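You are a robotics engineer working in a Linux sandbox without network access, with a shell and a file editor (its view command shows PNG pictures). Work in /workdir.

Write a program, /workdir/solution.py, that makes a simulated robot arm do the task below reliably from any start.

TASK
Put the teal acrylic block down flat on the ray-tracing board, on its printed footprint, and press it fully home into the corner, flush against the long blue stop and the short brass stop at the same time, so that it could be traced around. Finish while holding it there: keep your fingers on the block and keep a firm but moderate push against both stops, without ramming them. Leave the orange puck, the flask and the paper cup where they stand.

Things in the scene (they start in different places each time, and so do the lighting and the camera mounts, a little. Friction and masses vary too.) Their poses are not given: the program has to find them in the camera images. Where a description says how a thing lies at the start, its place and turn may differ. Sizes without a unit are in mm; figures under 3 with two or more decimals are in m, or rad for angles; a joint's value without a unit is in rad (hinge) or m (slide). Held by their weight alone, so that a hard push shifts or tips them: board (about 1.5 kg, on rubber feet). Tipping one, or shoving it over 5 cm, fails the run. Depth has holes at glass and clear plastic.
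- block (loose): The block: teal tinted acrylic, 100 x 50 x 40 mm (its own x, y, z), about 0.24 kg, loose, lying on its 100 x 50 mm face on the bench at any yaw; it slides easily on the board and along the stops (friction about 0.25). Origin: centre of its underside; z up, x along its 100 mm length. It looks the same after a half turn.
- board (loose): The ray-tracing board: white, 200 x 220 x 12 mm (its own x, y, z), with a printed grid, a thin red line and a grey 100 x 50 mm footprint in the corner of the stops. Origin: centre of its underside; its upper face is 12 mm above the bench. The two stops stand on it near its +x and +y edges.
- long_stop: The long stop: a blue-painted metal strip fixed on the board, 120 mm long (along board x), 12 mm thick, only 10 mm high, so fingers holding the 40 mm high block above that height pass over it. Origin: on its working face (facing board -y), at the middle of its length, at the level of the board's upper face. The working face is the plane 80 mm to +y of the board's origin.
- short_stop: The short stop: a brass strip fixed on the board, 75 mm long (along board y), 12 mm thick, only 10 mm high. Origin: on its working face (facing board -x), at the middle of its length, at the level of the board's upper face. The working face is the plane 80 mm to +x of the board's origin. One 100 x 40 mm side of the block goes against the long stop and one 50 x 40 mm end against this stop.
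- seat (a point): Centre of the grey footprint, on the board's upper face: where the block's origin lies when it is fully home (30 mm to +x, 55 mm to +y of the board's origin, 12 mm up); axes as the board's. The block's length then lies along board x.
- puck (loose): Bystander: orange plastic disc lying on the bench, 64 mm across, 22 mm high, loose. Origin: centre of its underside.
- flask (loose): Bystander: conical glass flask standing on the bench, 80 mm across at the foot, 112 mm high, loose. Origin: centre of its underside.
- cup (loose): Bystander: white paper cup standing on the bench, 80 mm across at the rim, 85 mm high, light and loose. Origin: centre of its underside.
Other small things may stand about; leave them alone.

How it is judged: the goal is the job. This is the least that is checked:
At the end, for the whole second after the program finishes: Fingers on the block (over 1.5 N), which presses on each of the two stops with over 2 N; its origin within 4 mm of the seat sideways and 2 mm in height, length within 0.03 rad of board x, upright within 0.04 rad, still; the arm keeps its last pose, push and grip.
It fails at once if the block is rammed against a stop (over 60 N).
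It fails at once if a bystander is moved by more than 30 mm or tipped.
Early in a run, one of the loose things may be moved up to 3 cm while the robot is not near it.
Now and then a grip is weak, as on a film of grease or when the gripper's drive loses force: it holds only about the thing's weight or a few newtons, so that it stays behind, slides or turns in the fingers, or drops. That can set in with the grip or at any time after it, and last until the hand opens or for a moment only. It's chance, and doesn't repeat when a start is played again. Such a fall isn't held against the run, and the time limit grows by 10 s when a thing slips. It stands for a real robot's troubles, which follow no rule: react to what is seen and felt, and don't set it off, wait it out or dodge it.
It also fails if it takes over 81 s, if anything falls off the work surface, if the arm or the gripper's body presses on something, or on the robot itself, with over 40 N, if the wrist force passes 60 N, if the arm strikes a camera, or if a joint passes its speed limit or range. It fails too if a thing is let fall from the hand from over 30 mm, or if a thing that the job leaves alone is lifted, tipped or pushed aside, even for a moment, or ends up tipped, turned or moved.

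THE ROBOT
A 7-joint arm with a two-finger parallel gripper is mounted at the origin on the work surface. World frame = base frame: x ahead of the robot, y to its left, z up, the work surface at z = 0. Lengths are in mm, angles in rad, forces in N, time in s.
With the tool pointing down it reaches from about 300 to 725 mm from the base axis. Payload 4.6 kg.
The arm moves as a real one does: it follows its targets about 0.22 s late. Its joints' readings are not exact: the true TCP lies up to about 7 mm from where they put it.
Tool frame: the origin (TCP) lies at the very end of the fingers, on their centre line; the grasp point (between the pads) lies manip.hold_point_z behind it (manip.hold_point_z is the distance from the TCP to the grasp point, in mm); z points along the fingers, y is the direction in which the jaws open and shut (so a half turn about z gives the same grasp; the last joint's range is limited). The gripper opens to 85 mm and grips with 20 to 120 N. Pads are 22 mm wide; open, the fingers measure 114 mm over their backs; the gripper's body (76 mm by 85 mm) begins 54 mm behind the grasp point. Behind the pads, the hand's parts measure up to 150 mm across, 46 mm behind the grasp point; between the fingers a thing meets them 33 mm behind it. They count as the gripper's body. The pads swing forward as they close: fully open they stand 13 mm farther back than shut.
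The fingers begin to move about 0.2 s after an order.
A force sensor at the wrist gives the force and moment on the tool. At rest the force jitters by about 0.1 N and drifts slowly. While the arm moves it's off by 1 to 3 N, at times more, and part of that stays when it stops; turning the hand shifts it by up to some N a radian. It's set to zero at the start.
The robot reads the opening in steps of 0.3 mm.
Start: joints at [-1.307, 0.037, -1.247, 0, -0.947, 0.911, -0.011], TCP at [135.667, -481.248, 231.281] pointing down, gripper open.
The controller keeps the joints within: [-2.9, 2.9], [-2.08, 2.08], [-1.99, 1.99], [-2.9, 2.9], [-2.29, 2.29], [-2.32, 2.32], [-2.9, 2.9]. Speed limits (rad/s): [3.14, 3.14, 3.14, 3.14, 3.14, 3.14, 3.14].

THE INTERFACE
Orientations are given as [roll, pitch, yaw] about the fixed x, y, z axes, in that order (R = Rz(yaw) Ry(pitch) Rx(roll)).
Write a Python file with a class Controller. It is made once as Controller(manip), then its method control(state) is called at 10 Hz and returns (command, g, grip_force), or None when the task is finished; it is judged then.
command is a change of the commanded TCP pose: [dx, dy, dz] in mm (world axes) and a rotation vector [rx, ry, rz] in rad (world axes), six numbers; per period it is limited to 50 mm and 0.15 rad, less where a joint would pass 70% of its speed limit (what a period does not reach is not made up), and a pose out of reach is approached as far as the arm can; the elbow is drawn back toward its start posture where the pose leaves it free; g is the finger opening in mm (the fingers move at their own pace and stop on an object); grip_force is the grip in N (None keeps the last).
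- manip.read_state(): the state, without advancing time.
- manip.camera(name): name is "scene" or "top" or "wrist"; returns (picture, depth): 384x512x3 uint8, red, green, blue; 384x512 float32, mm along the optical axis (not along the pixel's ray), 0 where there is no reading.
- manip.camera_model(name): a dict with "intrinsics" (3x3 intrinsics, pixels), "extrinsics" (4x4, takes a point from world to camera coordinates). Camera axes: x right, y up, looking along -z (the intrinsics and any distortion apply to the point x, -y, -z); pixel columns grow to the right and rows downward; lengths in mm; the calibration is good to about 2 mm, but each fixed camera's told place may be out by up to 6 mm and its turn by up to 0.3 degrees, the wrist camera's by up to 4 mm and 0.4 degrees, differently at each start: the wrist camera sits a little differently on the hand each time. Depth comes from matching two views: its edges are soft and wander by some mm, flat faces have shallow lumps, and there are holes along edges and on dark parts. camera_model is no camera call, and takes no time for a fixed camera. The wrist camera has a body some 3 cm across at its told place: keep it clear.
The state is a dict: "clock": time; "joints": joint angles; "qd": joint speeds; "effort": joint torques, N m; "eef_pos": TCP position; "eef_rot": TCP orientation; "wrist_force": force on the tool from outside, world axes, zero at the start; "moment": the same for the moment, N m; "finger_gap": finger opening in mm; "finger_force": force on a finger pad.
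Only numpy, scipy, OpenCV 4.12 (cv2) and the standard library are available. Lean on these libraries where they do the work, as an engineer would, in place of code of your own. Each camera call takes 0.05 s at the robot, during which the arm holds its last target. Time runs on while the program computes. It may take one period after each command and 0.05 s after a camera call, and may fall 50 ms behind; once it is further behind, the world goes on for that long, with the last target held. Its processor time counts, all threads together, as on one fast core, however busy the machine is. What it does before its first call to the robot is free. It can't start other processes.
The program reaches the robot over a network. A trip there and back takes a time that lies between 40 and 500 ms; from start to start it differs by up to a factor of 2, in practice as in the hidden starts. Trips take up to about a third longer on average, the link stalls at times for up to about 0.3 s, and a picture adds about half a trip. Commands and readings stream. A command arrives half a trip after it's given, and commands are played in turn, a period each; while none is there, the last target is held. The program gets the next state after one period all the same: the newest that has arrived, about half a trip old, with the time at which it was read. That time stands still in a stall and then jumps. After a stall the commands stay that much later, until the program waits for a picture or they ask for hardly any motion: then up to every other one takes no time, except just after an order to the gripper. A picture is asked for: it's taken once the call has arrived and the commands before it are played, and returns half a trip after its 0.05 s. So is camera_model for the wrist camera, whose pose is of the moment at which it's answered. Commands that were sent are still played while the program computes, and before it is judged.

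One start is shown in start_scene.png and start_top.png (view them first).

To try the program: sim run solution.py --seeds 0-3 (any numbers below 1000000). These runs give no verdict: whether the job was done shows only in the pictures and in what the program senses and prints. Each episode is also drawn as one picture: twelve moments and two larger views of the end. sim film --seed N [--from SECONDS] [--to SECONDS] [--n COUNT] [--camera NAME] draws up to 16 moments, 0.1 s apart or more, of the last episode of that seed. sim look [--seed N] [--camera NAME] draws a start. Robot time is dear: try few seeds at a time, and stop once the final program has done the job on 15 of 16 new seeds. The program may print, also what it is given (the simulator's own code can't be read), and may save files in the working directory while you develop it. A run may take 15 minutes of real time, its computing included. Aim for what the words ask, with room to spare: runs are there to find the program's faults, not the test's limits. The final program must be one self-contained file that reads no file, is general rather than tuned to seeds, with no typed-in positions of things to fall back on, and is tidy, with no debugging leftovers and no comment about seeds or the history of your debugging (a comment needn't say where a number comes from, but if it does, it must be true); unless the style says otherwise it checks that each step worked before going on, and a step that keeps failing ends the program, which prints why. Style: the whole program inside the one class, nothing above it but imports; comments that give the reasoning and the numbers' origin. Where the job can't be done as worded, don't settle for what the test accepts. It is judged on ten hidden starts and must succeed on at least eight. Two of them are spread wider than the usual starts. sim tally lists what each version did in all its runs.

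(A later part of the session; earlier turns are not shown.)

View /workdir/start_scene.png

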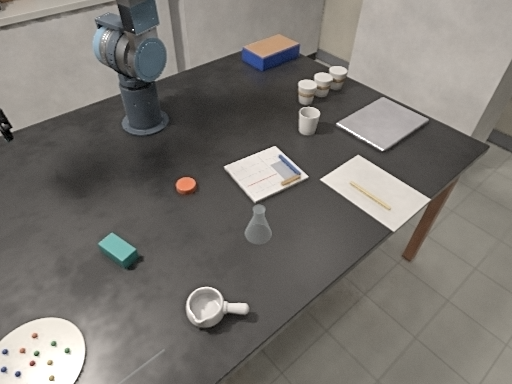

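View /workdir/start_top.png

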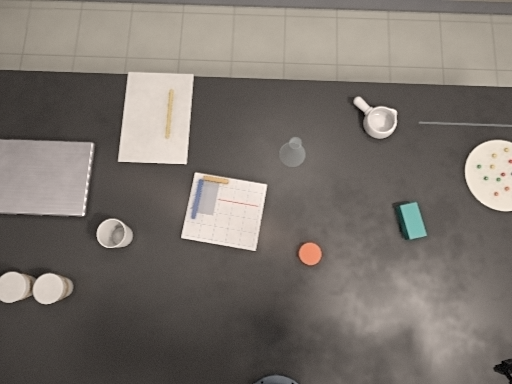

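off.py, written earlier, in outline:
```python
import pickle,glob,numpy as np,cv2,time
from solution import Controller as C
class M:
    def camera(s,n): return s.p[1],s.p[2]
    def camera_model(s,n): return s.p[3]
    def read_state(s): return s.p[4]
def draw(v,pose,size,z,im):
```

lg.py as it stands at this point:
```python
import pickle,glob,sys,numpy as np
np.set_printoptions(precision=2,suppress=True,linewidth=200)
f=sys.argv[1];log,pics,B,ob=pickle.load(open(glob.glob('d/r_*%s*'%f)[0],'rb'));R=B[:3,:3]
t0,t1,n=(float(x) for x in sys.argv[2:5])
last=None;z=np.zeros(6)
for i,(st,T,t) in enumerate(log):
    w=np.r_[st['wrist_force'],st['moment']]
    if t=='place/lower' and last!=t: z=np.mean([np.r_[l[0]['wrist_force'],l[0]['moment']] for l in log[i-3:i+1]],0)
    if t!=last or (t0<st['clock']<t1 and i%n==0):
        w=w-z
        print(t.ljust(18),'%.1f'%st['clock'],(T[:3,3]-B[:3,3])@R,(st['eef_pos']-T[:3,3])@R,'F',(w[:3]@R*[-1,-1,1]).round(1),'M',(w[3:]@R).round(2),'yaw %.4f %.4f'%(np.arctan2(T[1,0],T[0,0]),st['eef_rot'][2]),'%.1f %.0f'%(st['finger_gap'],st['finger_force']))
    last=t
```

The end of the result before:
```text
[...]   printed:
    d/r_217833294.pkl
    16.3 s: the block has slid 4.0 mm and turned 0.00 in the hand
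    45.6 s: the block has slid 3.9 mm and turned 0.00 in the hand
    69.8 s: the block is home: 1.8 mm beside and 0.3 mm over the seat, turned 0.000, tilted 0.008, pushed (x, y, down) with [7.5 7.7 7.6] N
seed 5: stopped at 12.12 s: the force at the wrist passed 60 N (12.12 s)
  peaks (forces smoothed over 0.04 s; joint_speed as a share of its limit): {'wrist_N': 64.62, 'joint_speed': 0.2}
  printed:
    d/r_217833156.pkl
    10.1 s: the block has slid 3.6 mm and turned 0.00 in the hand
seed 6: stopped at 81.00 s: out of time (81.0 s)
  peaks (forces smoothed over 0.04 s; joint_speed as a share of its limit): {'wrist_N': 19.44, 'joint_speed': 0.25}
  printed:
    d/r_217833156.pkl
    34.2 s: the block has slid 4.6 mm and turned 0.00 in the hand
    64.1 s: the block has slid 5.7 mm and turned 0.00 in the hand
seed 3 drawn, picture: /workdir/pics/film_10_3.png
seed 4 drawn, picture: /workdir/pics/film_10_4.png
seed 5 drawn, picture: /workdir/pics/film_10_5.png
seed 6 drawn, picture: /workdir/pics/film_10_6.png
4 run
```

```bash
cd /workdir; cat > rp.py <<'E'
import pickle,glob,sys,numpy as np,cv2
from off import *
log,pics,B,ob=pickle.load(open(glob.glob('d/r_*%s*'%sys.argv[1])[0],'rb'))
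m=M();c=C(m);ims=[]
for i,p in enumerate(pics):
    m.p=p;c.state=p[4];c.holding=p[5]
    if p[0]!='wrist':continue
    c.wrist_lens=p[3]['intrinsics'];c.mount=np.linalg.inv(p[3]['extrinsics']@c.tool_pose())
    v=c.picture(p[0]);im=v.rgb[...,::-1].copy();b=c.measure_block(v)
    if b is not None: draw(v,b,c.BLOCK[:2],40,im);print(i,'%.1f'%p[4]['clock'],p[5],'hand',fmt(c.FLIP@np.linalg.inv(v.tool)@b),'| world',fmt(b))
    if p[5]: ims.append(cv2.resize(im[130:250,190:370],None,fx=2.8,fy=2.8,interpolation=cv2.INTER_CUBIC))
ims=(ims+[ims[0]*0]*12)[:12]
cv2.imwrite('m.png',np.vstack([np.hstack(ims[i:i+3]) for i in (0,3,6,9)]))
E
python3 rp.py 217833156; python3 rp.py 217833294
```

View /workdir/m.png

```bash
cd /workdir; sim film --seed 5 --from 6.5 --to 12.1 --n 12 --camera wrist; python3 lg.py 217833294 60 72 2
```

```text
1 3.8 False hand [   7.004    7.151 -124.96 ] yaw 0.0367 n [-0.001  0.01 ] | world [ 563.577 -322.805    5.351] yaw 0.7105 n [-0.007  0.007]
2 5.3 False hand [ -0.051   0.738 -62.618] yaw 0.0016 n [0.001 0.01 ] | world [ 563.396 -322.603    5.291] yaw 0.7120 n [-0.007  0.008]
3 9.1 True hand [  4.128   0.217 -15.042] yaw 0.0000 n [0.001 0.008] | world [ 566.391 -319.834   53.299] yaw 0.7121 n [-0.005  0.006]
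4 9.7 False hand [  4.082   0.191 -15.019] yaw -0.0032 n [0.001 0.009] | world [ 566.372 -319.959   53.508] yaw 0.7089 n [-0.005  0.008]
5 13.6 False hand [ -4.14   -0.545 -61.853] yaw 0.0034 n [-0.001  0.009] | world [ 563.451 -323.208    5.665] yaw 0.7123 n [-0.007  0.006]
6 17.4 True hand [  4.354   0.282 -15.564] yaw -0.0000 n [0.001 0.005] | world [ 566.493 -320.326   53.141] yaw 0.7123 n [-0.003  0.005]
7 18.0 False hand [  4.411   0.258 -15.551] yaw -0.0036 n [0.    0.007] | world [ 566.531 -320.296   53.365] yaw 0.7086 n [-0.005  0.005]
8 21.8 False hand [ -3.767  -0.508 -62.253] yaw 0.0036 n [-0.     0.011] | world [ 563.875 -323.279    5.645] yaw 0.7122 n [-0.008  0.008]
9 25.6 True hand [  4.137   0.208 -15.515] yaw 0.0000 n [-0.     0.008] | world [ 566.836 -320.561   53.161] yaw 0.7122 n [-0.006  0.006]
10 26.2 False hand [  4.059   0.27  -15.535] yaw -0.0040 n [0.    0.008] | world [ 566.703 -320.543   53.372] yaw 0.7082 n [-0.005  0.006]
11 30.0 False hand [ -3.693  -0.542 -62.193] yaw 0.0037 n [-0.     0.011] | world [ 564.128 -323.5      5.686] yaw 0.7120 n [-0.008  0.008]
12 33.9 True hand [  4.08    0.28  -15.557] yaw -0.0000 n [0.001 0.006] | world [ 566.963 -320.813   53.184] yaw 0.7120 n [-0.004  0.005]
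13 34.6 False hand [  4.082   0.263 -15.567] yaw -0.0025 n [0.001 0.007] | world [ 566.935 -320.805   53.371] yaw 0.7094 n [-0.004  0.005]
1 3.8 False hand [   1.459    6.599 -128.336] yaw 0.0232 n [-0.009 -0.01 ] | world [ 558.851 -292.18     1.962] yaw -1.2283 n [-0.013  0.006]
2 5.6 False hand [ -0.306  -0.52  -63.762] yaw 0.0023 n [-0.009 -0.009] | world [ 558.362 -292.358    0.736] yaw -1.2261 n [-0.011  0.006]
3 9.7 True hand [ -1.19    0.855 -14.555] yaw -0.0000 n [-0.009 -0.009] | world [ 558.716 -291.18    49.282] yaw -1.2262 n [-0.011  0.006]
4 13.7 True hand [ -1.033   1.108 -14.555] yaw -0.0001 n [-0.01  -0.008] | world [523.14  132.529  49.385] yaw -0.3639 n [-0.001  0.002]
5 16.3 True hand [  2.94    1.029 -14.542] yaw -0.0000 n [-0.01  -0.008] | world [591.087 178.643  27.065] yaw -0.3254 n [-0.013 -0.005]
6 17.7 False hand [ -0.709   1.195 -14.539] yaw 0.0017 n [-0.01  -0.008] | world [580.147 176.294  26.922] yaw -0.3237 n [-0.013 -0.005]
7 20.7 False hand [  0.798   0.542 -61.668] yaw -0.0006 n [-0.011 -0.006] | world [581.114 176.425  14.082] yaw -0.3243 n [-0.013 -0.002]
8 24.5 True hand [ -1.258   0.977 -15.818] yaw -0.0000 n [-0.011 -0.007] | world [587.896 180.94   25.481] yaw -0.3290 n [-0.013 -0.005]
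9 45.6 True hand [  2.615   0.969 -15.738] yaw -0.0000 n [-0.011 -0.005] | world [596.958 181.106  14.   ] yaw -0.3292 n [-0.011 -0.001]
10 47.0 False hand [  1.556   1.026 -15.744] yaw -0.0062 n [-0.007 -0.006] | world [590.717 179.299  13.988] yaw -0.3347 n [-0.013 -0.004]
11 49.6 False hand [ -1.434   0.569 -61.459] yaw 0.0064 n [-0.012 -0.008] | world [589.538 180.013  14.075] yaw -0.3287 n [-0.014 -0.004]
12 53.4 True hand [ -2.05    0.94  -15.698] yaw -0.0000 n [-0.009 -0.006] | world [587.115 181.093  25.365] yaw -0.3277 n [-0.01  -0.002]
13 69.5 True hand [ -4.065   0.836 -15.761] yaw -0.0000 n [-0.003 -0.003] | world [591.739 182.93   14.356] yaw -0.3292 n [-0.004 -0.003]
```

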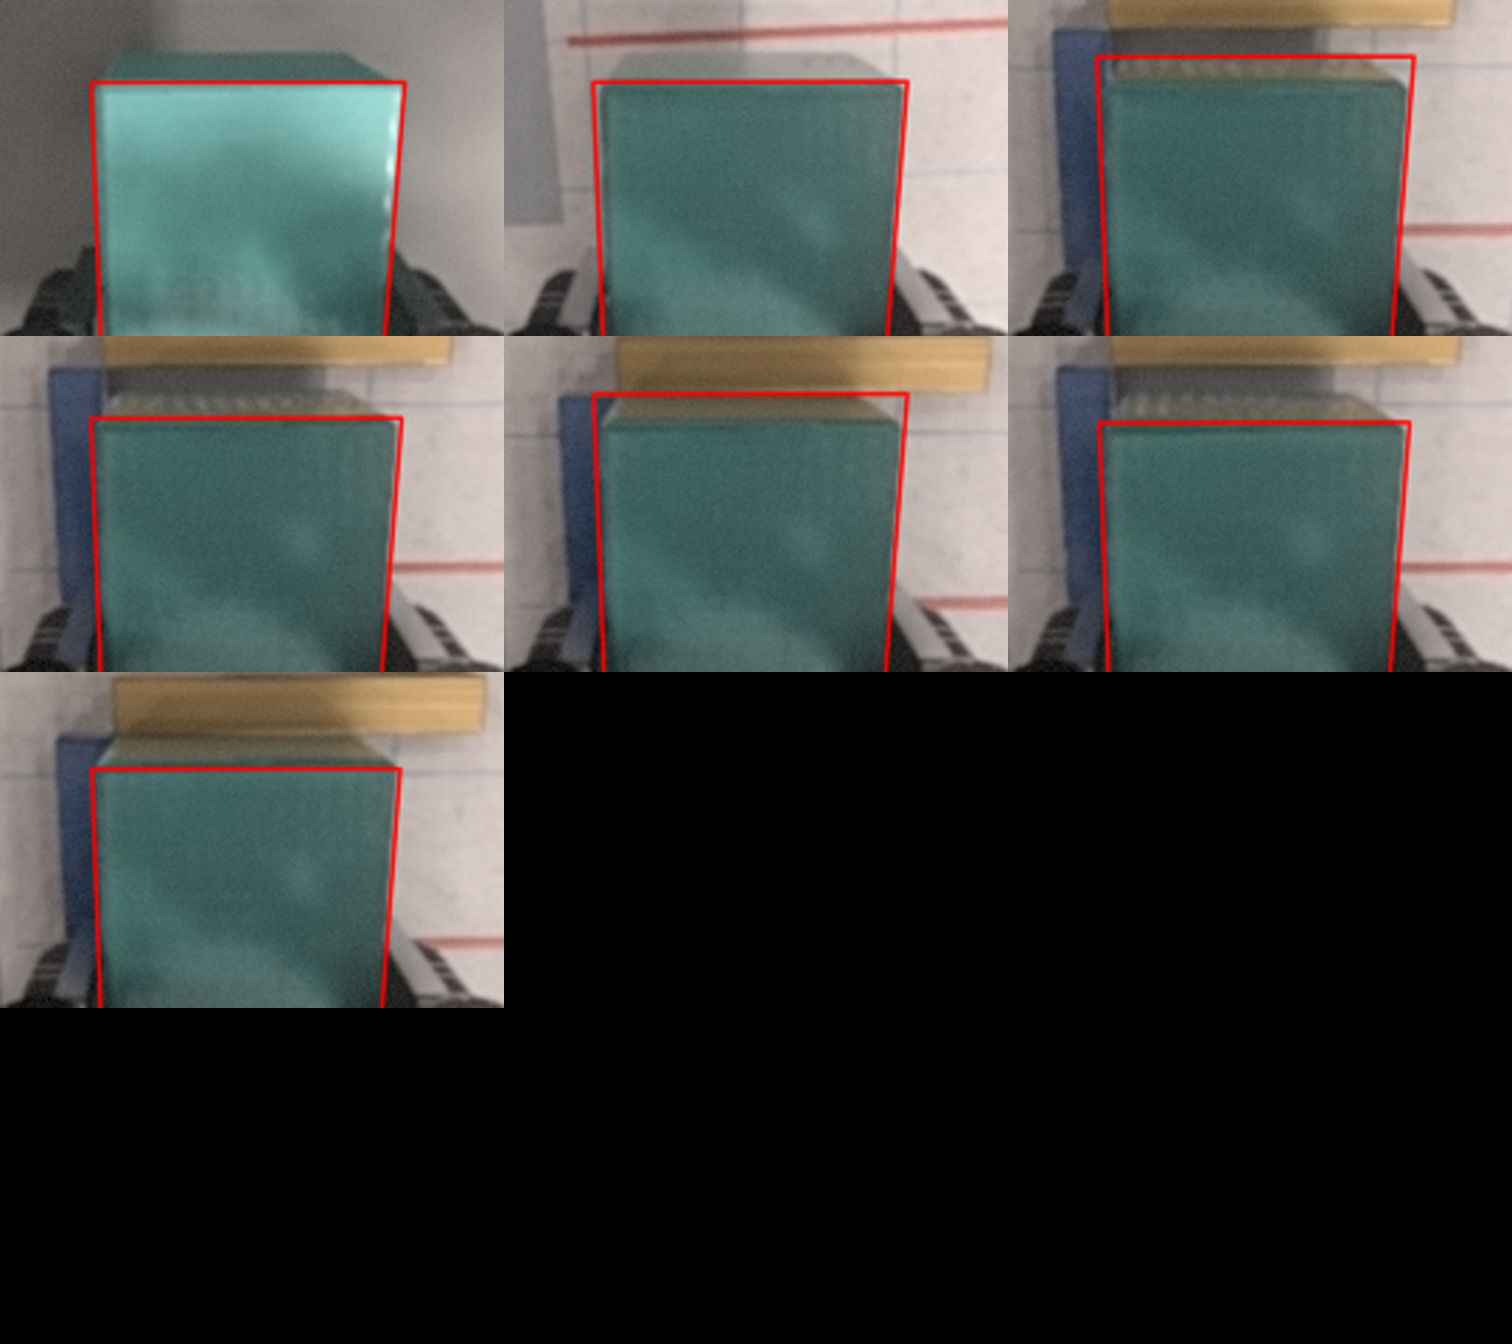

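```text
picture: /workdir/pics/part_0_5.png
pick/find_block    0.0 [-184.22 -716.86  224.4 ] [-1.69 -1.59  0.54] F [-0. -0.  0.] M [ 0.01 -0.    0.01] yaw -1.2958 -1.2960 85.4 0
pick/move          3.3 [ 146.4  -405.88  114.84] [-6.52 -5.7   5.33] F [-0.6 -0.5  0.2] M [ 0.04 -0.04  0.  ] yaw -1.2502 -1.2515 72.1 0
pick/look          4.6 [ 151.6  -404.03   52.  ] [-5.   -2.09 65.1 ] F [ 0.2 -0.4  0.1] M [ 0.01  0.01 -0.02] yaw -1.2283 -1.2512 72.1 0
pick/move          5.0 [ 151.58 -404.04   50.82] [-1.9  -0.91 26.4 ] F [ 0.4 -0.2 -0. ] M [-0.  0. -0.] yaw -1.2283 -1.2373 72.1 0
pick/arrive        6.6 [ 150.69 -404.7     3.79] [ 0.63  0.35 26.44] F [-0.1 -0.3 -0.2] M [ 0.01 -0.01 -0.01] yaw -1.2261 -1.2271 72.1 0
pick               7.1 [ 150.69 -404.7     3.79] [0.11 0.11 1.9 ] F [0.  0.3 0.1] M [-0.   -0.01  0.02] yaw -1.2261 -1.2258 72.1 0
pick/wait          7.8 [ 150.69 -404.7     3.79] [ 0.31 -0.23  0.25] F [ 3.3 -4.7 57.8] M [ 0.71  1.03 -0.03] yaw -1.2261 -1.2262 49.4 44
carry/move         8.0 [ 150.71 -404.69    5.61] [ 0.47 -0.3  -1.36] F [-0.3 -1.   7.5] M [ 0.24 -0.05  0.  ] yaw -1.2261 -1.2262 49.1 63
carry/look         8.8 [ 151.2  -404.35   51.78] [ -0.62  -0.45 -36.46] F [-0.5 -0.3 -3. ] M [-0.01 -0.03  0.  ] yaw -1.2261 -1.2262 49.1 62
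carry/move         9.2 [ 151.45 -403.29   51.77] [-0.02 -1.37 -5.74] F [ 0.1 -0.  -2.4] M [-0.   -0.02 -0.  ] yaw -1.2238 -1.2262 49.1 62
carry/look         12.7 [-18.65 -14.48  50.73] [ 36.53 -16.33   0.18] F [-1.2 -0.1 -2.9] M [ 0.03 -0.08  0.01] yaw -0.3637 -0.4371 49.1 62
place/move         13.1 [-18.26 -13.92  50.54] [ 4.24 -2.37  0.45] F [-2.   0.3 -3.4] M [ 0.03 -0.07  0.02] yaw -0.3634 -0.3726 49.1 62
place/look         15.4 [26.47 50.87 27.39] [-10.75 -15.96   5.89] F [-2.4  0.7 -3.2] M [ 0.   -0.09  0.02] yaw -0.3253 -0.3346 49.1 62
let_go/move        15.8 [25.9  50.3  27.39] [-0.77 -1.68  0.98] F [-1.9  0.4 -2.8] M [ 0.01 -0.08  0.01] yaw -0.3253 -0.3265 49.1 62
let_go/look        16.8 [20.48 44.87 27.38] [6.06 5.82 0.25] F [-1.8  0.5 -2.9] M [ 0.   -0.06  0.02] yaw -0.3253 -0.3253 49.1 62
let_go/move        17.1 [20.46 44.86 25.95] [2.47 2.89 1.76] F [-2.   0.3 -2.9] M [-0.   -0.07  0.01] yaw -0.3253 -0.3250 49.1 62
let_go/wait        18.1 [20.38 44.8  17.66] [ 0.2  -0.1   9.95] F [-2.1  0.1 -2.9] M [ 0.   -0.09  0.02] yaw -0.3253 -0.3253 49.1 62
let_go/move        18.8 [20.41 44.82 20.61] [ 0.21 -0.08 -2.19] F [-2.1  0.4  0.2] M [ 0.01 -0.06  0.03] yaw -0.3253 -0.3253 71.0 0
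pick/move          19.4 [20.69 45.39 61.6 ] [ -0.3   -0.8  -41.54] F [-1.7  0.5 -0.3] M [ 0.   -0.06  0.01] yaw -0.3249 -0.3253 72.1 0
pick/look          19.7 [20.26 46.21 61.6 ] [  0.76  -1.18 -15.01] F [-1.8  0.4 -0.1] M [ 0.01 -0.06  0.01] yaw -0.3237 -0.3253 72.1 0
pick/move          20.1 [20.27 46.21 60.47] [ 0.55 -1.    0.64] F [-2.1  0.2 -0.3] M [ 0.   -0.07  0.01] yaw -0.3237 -0.3249 72.1 0
pick/arrive        21.6 [20.64 46.31 15.22] [-0.19 -0.2  24.53] F [-2.2  0.1  0.3] M [ 0.02 -0.06  0.01] yaw -0.3243 -0.3239 72.1 0
pick               22.2 [20.64 46.31 15.22] [-0.01 -0.07  0.95] F [-2.1 -0.1  0.2] M [-0.01 -0.06  0.01] yaw -0.3243 -0.3241 72.1 0
pick/wait          23.0 [20.64 46.31 15.22] [0.25 0.05 0.48] F [ 0.5 -0.3 14.7] M [0.35 0.48 0.05] yaw -0.3243 -0.3242 49.1 60
place/move         23.2 [22.2  47.79 18.22] [-1.31 -1.43 -2.52] F [ 0.3 -0.2 14.8] M [0.33 0.47 0.04] yaw -0.3254 -0.3241 49.1 60
place/look         23.5 [26.87 52.25 27.22] [ -5.98  -5.89 -11.52] F [ 0.5 -0.2 14.8] M [0.35 0.46 0.05] yaw -0.3287 -0.3242 49.1 60
place/mean_wrench  23.9 [26.87 52.25 27.22] [-2.86 -3.66 -6.04] F [-2.3  0.7 -3.3] M [ 0.01 -0.08  0.02] yaw -0.3287 -0.3267 48.9 62
place/lower        24.9 [27.19 52.04 27.22] [-0.15 -0.09  0.23] F [-0.1  0.1 -0.1] M [ 0.01 -0.    0.01] yaw -0.3287 -0.3290 48.9 62
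place/press        29.2 [28.23 51.49 17.27] [-0.   -0.26  1.57] F [-0.1 -0.1  0.3] M [-0.01  0.01  0.01] yaw -0.3284 -0.3284 48.9 62
let_go/move        45.1 [31.34 55.46 14.48] [ 0.18 -0.55  1.23] F [ 8.3  8.6 11.5] M [-1.57  1.51 -0.01] yaw -0.3289 -0.3291 48.9 64
let_go/look        46.1 [25.93 50.03 14.48] [5.6  4.88 1.19] F [ 8.1  8.8 16.4] M [-1.54  1.56 -0.  ] yaw -0.3289 -0.3292 48.9 64
let_go/wait        46.5 [25.93 50.03 14.48] [4.35 3.94 1.27] F [-2.  -1.7  8. ] M [ 0.08 -0.05 -0.02] yaw -0.3289 -0.3288 48.9 63
let_go/move        47.7 [25.95 50.04 16.8 ] [ 0.27  0.11 -1.84] F [-0.3 -0.3  3.1] M [0.   0.02 0.01] yaw -0.3289 -0.3285 71.0 0
pick/move          48.4 [27.14 50.89 61.35] [ -1.4   -1.27 -39.48] F [-1.1 -0.5  3.2] M [0.   0.01 0.  ] yaw -0.3303 -0.3289 72.1 0
pick/look          48.7 [29.29 52.47 61.32] [ -2.71  -2.26 -13.26] F [-0.1  0.1  2.5] M [0.   0.   0.01] yaw -0.3347 -0.3289 72.1 0
pick/move          49.1 [29.24 52.47 60.19] [-1.53 -1.45  1.2 ] F [-0.1 -0.2  2.8] M [0.   0.01 0.01] yaw -0.3346 -0.3318 72.1 0
pick/arrive        50.6 [27.45 52.43 15.1 ] [ 1.17 -0.11 26.7 ] F [-0.6 -0.3  2.7] M [0.   0.01 0.  ] yaw -0.3287 -0.3325 72.1 0
pick               51.2 [27.45 52.43 15.1 ] [ 0.12 -0.15  0.96] F [-0.4 -0.5  3.1] M [ 0.    0.01 -0.01] yaw -0.3287 -0.3289 72.1 0
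pick/wait          52.0 [27.45 52.43 15.1 ] [ 0.28 -0.09  0.45] F [ 4.5  2.8 19.7] M [-0.32  0.84  0.03] yaw -0.3287 -0.3286 49.1 60
place/move         52.1 [27.33 52.31 18.08] [ 0.47  0.09 -2.5 ] F [-0.4  0.4 12.3] M [0.05 0.01 0.05] yaw -0.3285 -0.3285 49.1 61
place/look         52.5 [26.97 51.96 27.02] [  0.83   0.43 -11.45] F [-0.2  0.4 12.1] M [0.06 0.03 0.07] yaw -0.3279 -0.3285 49.1 61
place/mean_wrench  52.9 [26.97 51.96 27.02] [-0.04 -0.19 -6.18] F [-0.4 -0.2 -0.2] M [-0.   -0.    0.01] yaw -0.3279 -0.3281 48.9 62
place/lower        53.8 [27.49 51.82 27.01] [-0.49  0.02  0.22] F [-0.1  0.2  0. ] M [-0.01 -0.01 -0.  ] yaw -0.3281 -0.3277 48.9 62
place/press        58.0 [29.15 51.48 17.29] [ 0.01 -0.26  1.66] F [ 0.1 -0.1  0. ] M [-0.01  0.01  0.  ] yaw -0.3286 -0.3287 48.9 62
place/press        60.2 [30.91 53.24 17.3 ] [-0.44 -0.72  0.24] F [ 0.5 -0.   0.1] M [-0.    0.02  0.  ] yaw -0.3286 -0.3287 48.9 62
place/press        60.4 [31.07 53.4  17.3 ] [-0.45 -0.7   0.23] F [0.2 0.  0.1] M [-0.02  0.01 -0.  ] yaw -0.3286 -0.3287 48.9 62
place/press        60.6 [31.23 53.56 17.3 ] [-0.45 -0.72  0.23] F [0.4 0.2 0.1] M [-0.    0.01  0.01] yaw -0.3286 -0.3287 48.9 62
place/press        60.8 [31.39 53.72 17.3 ] [-0.46 -0.71  0.23] F [ 0.3 -0.1  0.2] M [-0.01  0.01 -0.  ] yaw -0.3286 -0.3287 48.9 62
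place/press        61.0 [31.55 53.88 17.3 ] [-0.49 -0.75  0.23] F [0.3 0.1 0.2] M [-0.01  0.01 -0.  ] yaw -0.3286 -0.3287 48.9 62
place/press        61.2 [31.71 54.04 17.3 ] [-0.45 -0.72  0.24] F [0.3 0.  0.1] M [-0.01  0.01  0.  ] yaw -0.3286 -0.3287 48.9 62
place/press        61.4 [31.87 54.2  17.3 ] [-0.44 -0.72  0.24] F [0.2 0.3 0.1] M [-0.02  0.02 -0.  ] yaw -0.3286 -0.3287 48.9 62
place/press        61.6 [32.03 54.36 17.3 ] [-0.46 -0.72  0.23] F [0.5 0.1 0.1] M [-0.02  0.01 -0.01] yaw -0.3286 -0.3287 48.9 62
place/press        61.8 [32.19 54.52 17.3 ] [-0.47 -0.72  0.23] F [ 0.4  0.1 -0.1] M [-0.02  0.01 -0.02] yaw -0.3286 -0.3287 48.9 62
place/press        62.0 [32.35 54.68 17.3 ] [-0.46 -0.72  0.24] F [ 0.1 -0.1  0.1] M [-0.    0.01 -0.01] yaw -0.3286 -0.3287 48.9 62
place/press        62.2 [32.51 54.84 17.3 ] [-0.47 -0.72  0.23] F [ 0.5  0.2 -0.2] M [-0.01  0.02  0.02] yaw -0.3286 -0.3287 48.9 62
place/press        62.4 [32.67 55.   17.3 ] [-0.52 -0.75  0.21] F [0.7 0.2 0.2] M [-0.04  0.11 -0.02] yaw -0.3286 -0.3287 48.9 62
place/press        62.6 [32.71 55.16 17.3 ] [-0.54 -0.76  0.17] F [1.7 0.4 0. ] M [-0.08  0.29 -0.05] yaw -0.3286 -0.3287 48.9 62
place/press        62.8 [32.75 55.32 17.3 ] [-0.54 -0.8   0.13] F [3.3 0.7 0.4] M [-0.13  0.59 -0.08] yaw -0.3286 -0.3287 48.9 62
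place/press        63.0 [32.79 55.48 17.3 ] [-0.45 -0.8   0.13] F [4.2 0.8 0.9] M [-0.14  0.8  -0.02] yaw -0.3286 -0.3286 48.9 62
place/press        63.2 [32.79 55.64 17.3 ] [-0.27 -0.77  0.16] F [4.9 1.5 1.2] M [-0.3   0.91 -0.01] yaw -0.3286 -0.3286 48.9 62
place/press        63.4 [32.79 55.8  17.3 ] [-0.25 -0.9   0.14] F [5.3 2.4 1.5] M [-0.5   0.94  0.04] yaw -0.3286 -0.3287 48.9 62
place/press        63.6 [32.79 55.84 17.27] [-0.25 -0.93  0.18] F [5.  4.2 2.1] M [-0.79  0.91  0.05] yaw -0.3286 -0.3287 48.9 62
place/press        63.8 [32.83 55.88 17.2 ] [-0.29 -0.95  0.23] F [4.7 5.3 2.6] M [-1.07  0.83  0.1 ] yaw -0.3286 -0.3288 48.9 62
place/press        64.0 [32.87 55.88 17.13] [-0.33 -0.93  0.3 ] F [4.4 6.3 2.6] M [-1.25  0.77  0.09] yaw -0.3286 -0.3290 48.9 62
place/press        64.2 [32.91 55.88 17.06] [-0.38 -0.93  0.32] F [4.1 7.2 2.7] M [-1.37  0.76  0.11] yaw -0.3286 -0.3290 48.9 62
place/press        64.4 [32.95 55.88 16.99] [-0.4  -0.93  0.33] F [4.2 7.1 3.2] M [-1.42  0.76  0.11] yaw -0.3286 -0.3292 48.9 62
place/press        64.6 [32.99 55.88 16.92] [-0.44 -0.92  0.34] F [4.3 7.6 3.2] M [-1.46  0.82  0.11] yaw -0.3286 -0.3292 48.9 62
place/press        64.8 [33.03 55.88 16.85] [-0.48 -0.92  0.3 ] F [4.3 7.2 3. ] M [-1.45  0.81  0.1 ] yaw -0.3286 -0.3292 48.9 62
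place/press        65.0 [33.07 55.88 16.78] [-0.51 -0.92  0.32] F [4.3 7.7 3.4] M [-1.48  0.78  0.08] yaw -0.3286 -0.3292 48.9 63
place/press        65.2 [33.11 55.88 16.71] [-0.54 -0.92  0.33] F [4.4 7.7 3.3] M [-1.54  0.83  0.09] yaw -0.3286 -0.3292 48.9 63
place/press        65.4 [33.15 55.88 16.64] [-0.58 -0.92  0.29] F [4.8 8.  3.3] M [-1.55  0.88  0.09] yaw -0.3286 -0.3292 48.9 63
place/press        65.6 [33.19 55.88 16.57] [-0.61 -0.91  0.31] F [4.7 8.1 3.3] M [-1.55  0.85  0.09] yaw -0.3286 -0.3292 48.9 63
place/press        65.8 [33.23 55.88 16.5 ] [-0.66 -0.92  0.29] F [5.  8.1 3.3] M [-1.57  0.88  0.08] yaw -0.3286 -0.3292 48.9 63
place/press        66.0 [33.27 55.88 16.43] [-0.7  -0.91  0.28] F [5.3 8.  3.6] M [-1.62  0.97  0.09] yaw -0.3286 -0.3292 48.9 63
place/press        66.2 [33.31 55.88 16.36] [-0.74 -0.92  0.28] F [5.1 7.8 3.4] M [-1.59  0.9   0.09] yaw -0.3286 -0.3292 48.9 63
place/press        66.4 [33.33 55.88 16.29] [-0.76 -0.91  0.26] F [5.2 8.1 3.7] M [-1.62  0.96  0.1 ] yaw -0.3286 -0.3292 48.9 63
place/press        66.6 [33.37 55.88 16.22] [-0.79 -0.9   0.25] F [5.2 8.3 3.4] M [-1.65  0.93  0.09] yaw -0.3286 -0.3292 48.9 63
place/press        66.8 [33.41 55.88 16.15] [-0.83 -0.91  0.26] F [5.1 8.4 3.4] M [-1.68  0.96  0.09] yaw -0.3286 -0.3292 48.9 63
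place/press        67.0 [33.41 55.88 16.08] [-0.74 -0.83  0.29] F [5.  6.8 3. ] M [-1.31  0.95  0.06] yaw -0.3286 -0.3292 48.9 63
place/press        67.2 [33.43 55.88 16.01] [-0.75 -0.83  0.28] F [5.5 7.2 3.6] M [-1.4   1.04  0.06] yaw -0.3286 -0.3292 48.9 63
place/press        67.4 [33.43 55.88 15.94] [-0.77 -0.84  0.29] F [5.2 7.  3.8] M [-1.39  1.03  0.06] yaw -0.3286 -0.3292 48.9 63
place/press        67.6 [33.43 55.88 15.87] [-0.76 -0.83  0.34] F [6.  7.4 4.1] M [-1.4   1.1   0.07] yaw -0.3286 -0.3292 48.9 63
place/press        67.8 [33.43 55.88 15.8 ] [-0.76 -0.83  0.38] F [6.  6.9 4.8] M [-1.37  1.07  0.05] yaw -0.3286 -0.3292 48.9 63
place/press        68.0 [33.43 55.88 15.73] [-0.77 -0.84  0.42] F [6.7 7.1 5.7] M [-1.37  1.15  0.06] yaw -0.3286 -0.3292 48.9 63
place/press        68.2 [33.43 55.88 15.66] [-0.77 -0.84  0.47] F [7.1 7.3 6.1] M [-1.4   1.22  0.06] yaw -0.3286 -0.3292 48.9 63
place/press        68.4 [33.43 55.88 15.66] [-0.78 -0.84  0.45] F [7.  7.2 6.5] M [-1.35  1.22  0.05] yaw -0.3286 -0.3292 48.9 63
place/press        68.6 [33.43 55.88 15.66] [-0.78 -0.84  0.43] F [7.2 7.3 7.1] M [-1.38  1.28  0.05] yaw -0.3286 -0.3292 48.9 63
place/press        68.8 [33.43 55.88 15.66] [-0.76 -0.83  0.41] F [7.5 7.6 7.9] M [-1.44  1.3   0.05] yaw -0.3286 -0.3292 48.9 63
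place/mean_wrench  69.0 [33.43 55.88 15.66] [-0.76 -0.83  0.41] F [7.5 7.8 7.8] M [-1.43  1.29  0.04] yaw -0.3286 -0.3291 48.9 63
place/mean_wrench  69.8 [33.43 55.88 15.66] [-0.76 -0.82  0.41] F [7.5 7.8 7.6] M [-1.42  1.3   0.04] yaw -0.3286 -0.3292 48.9 63
                   69.8 [33.43 55.88 15.66] [-0.76 -0.82  0.42] F [7.4 7.6 7.6] M [-1.42  1.3   0.04] yaw -0.3286 -0.3292 48.9 63
```

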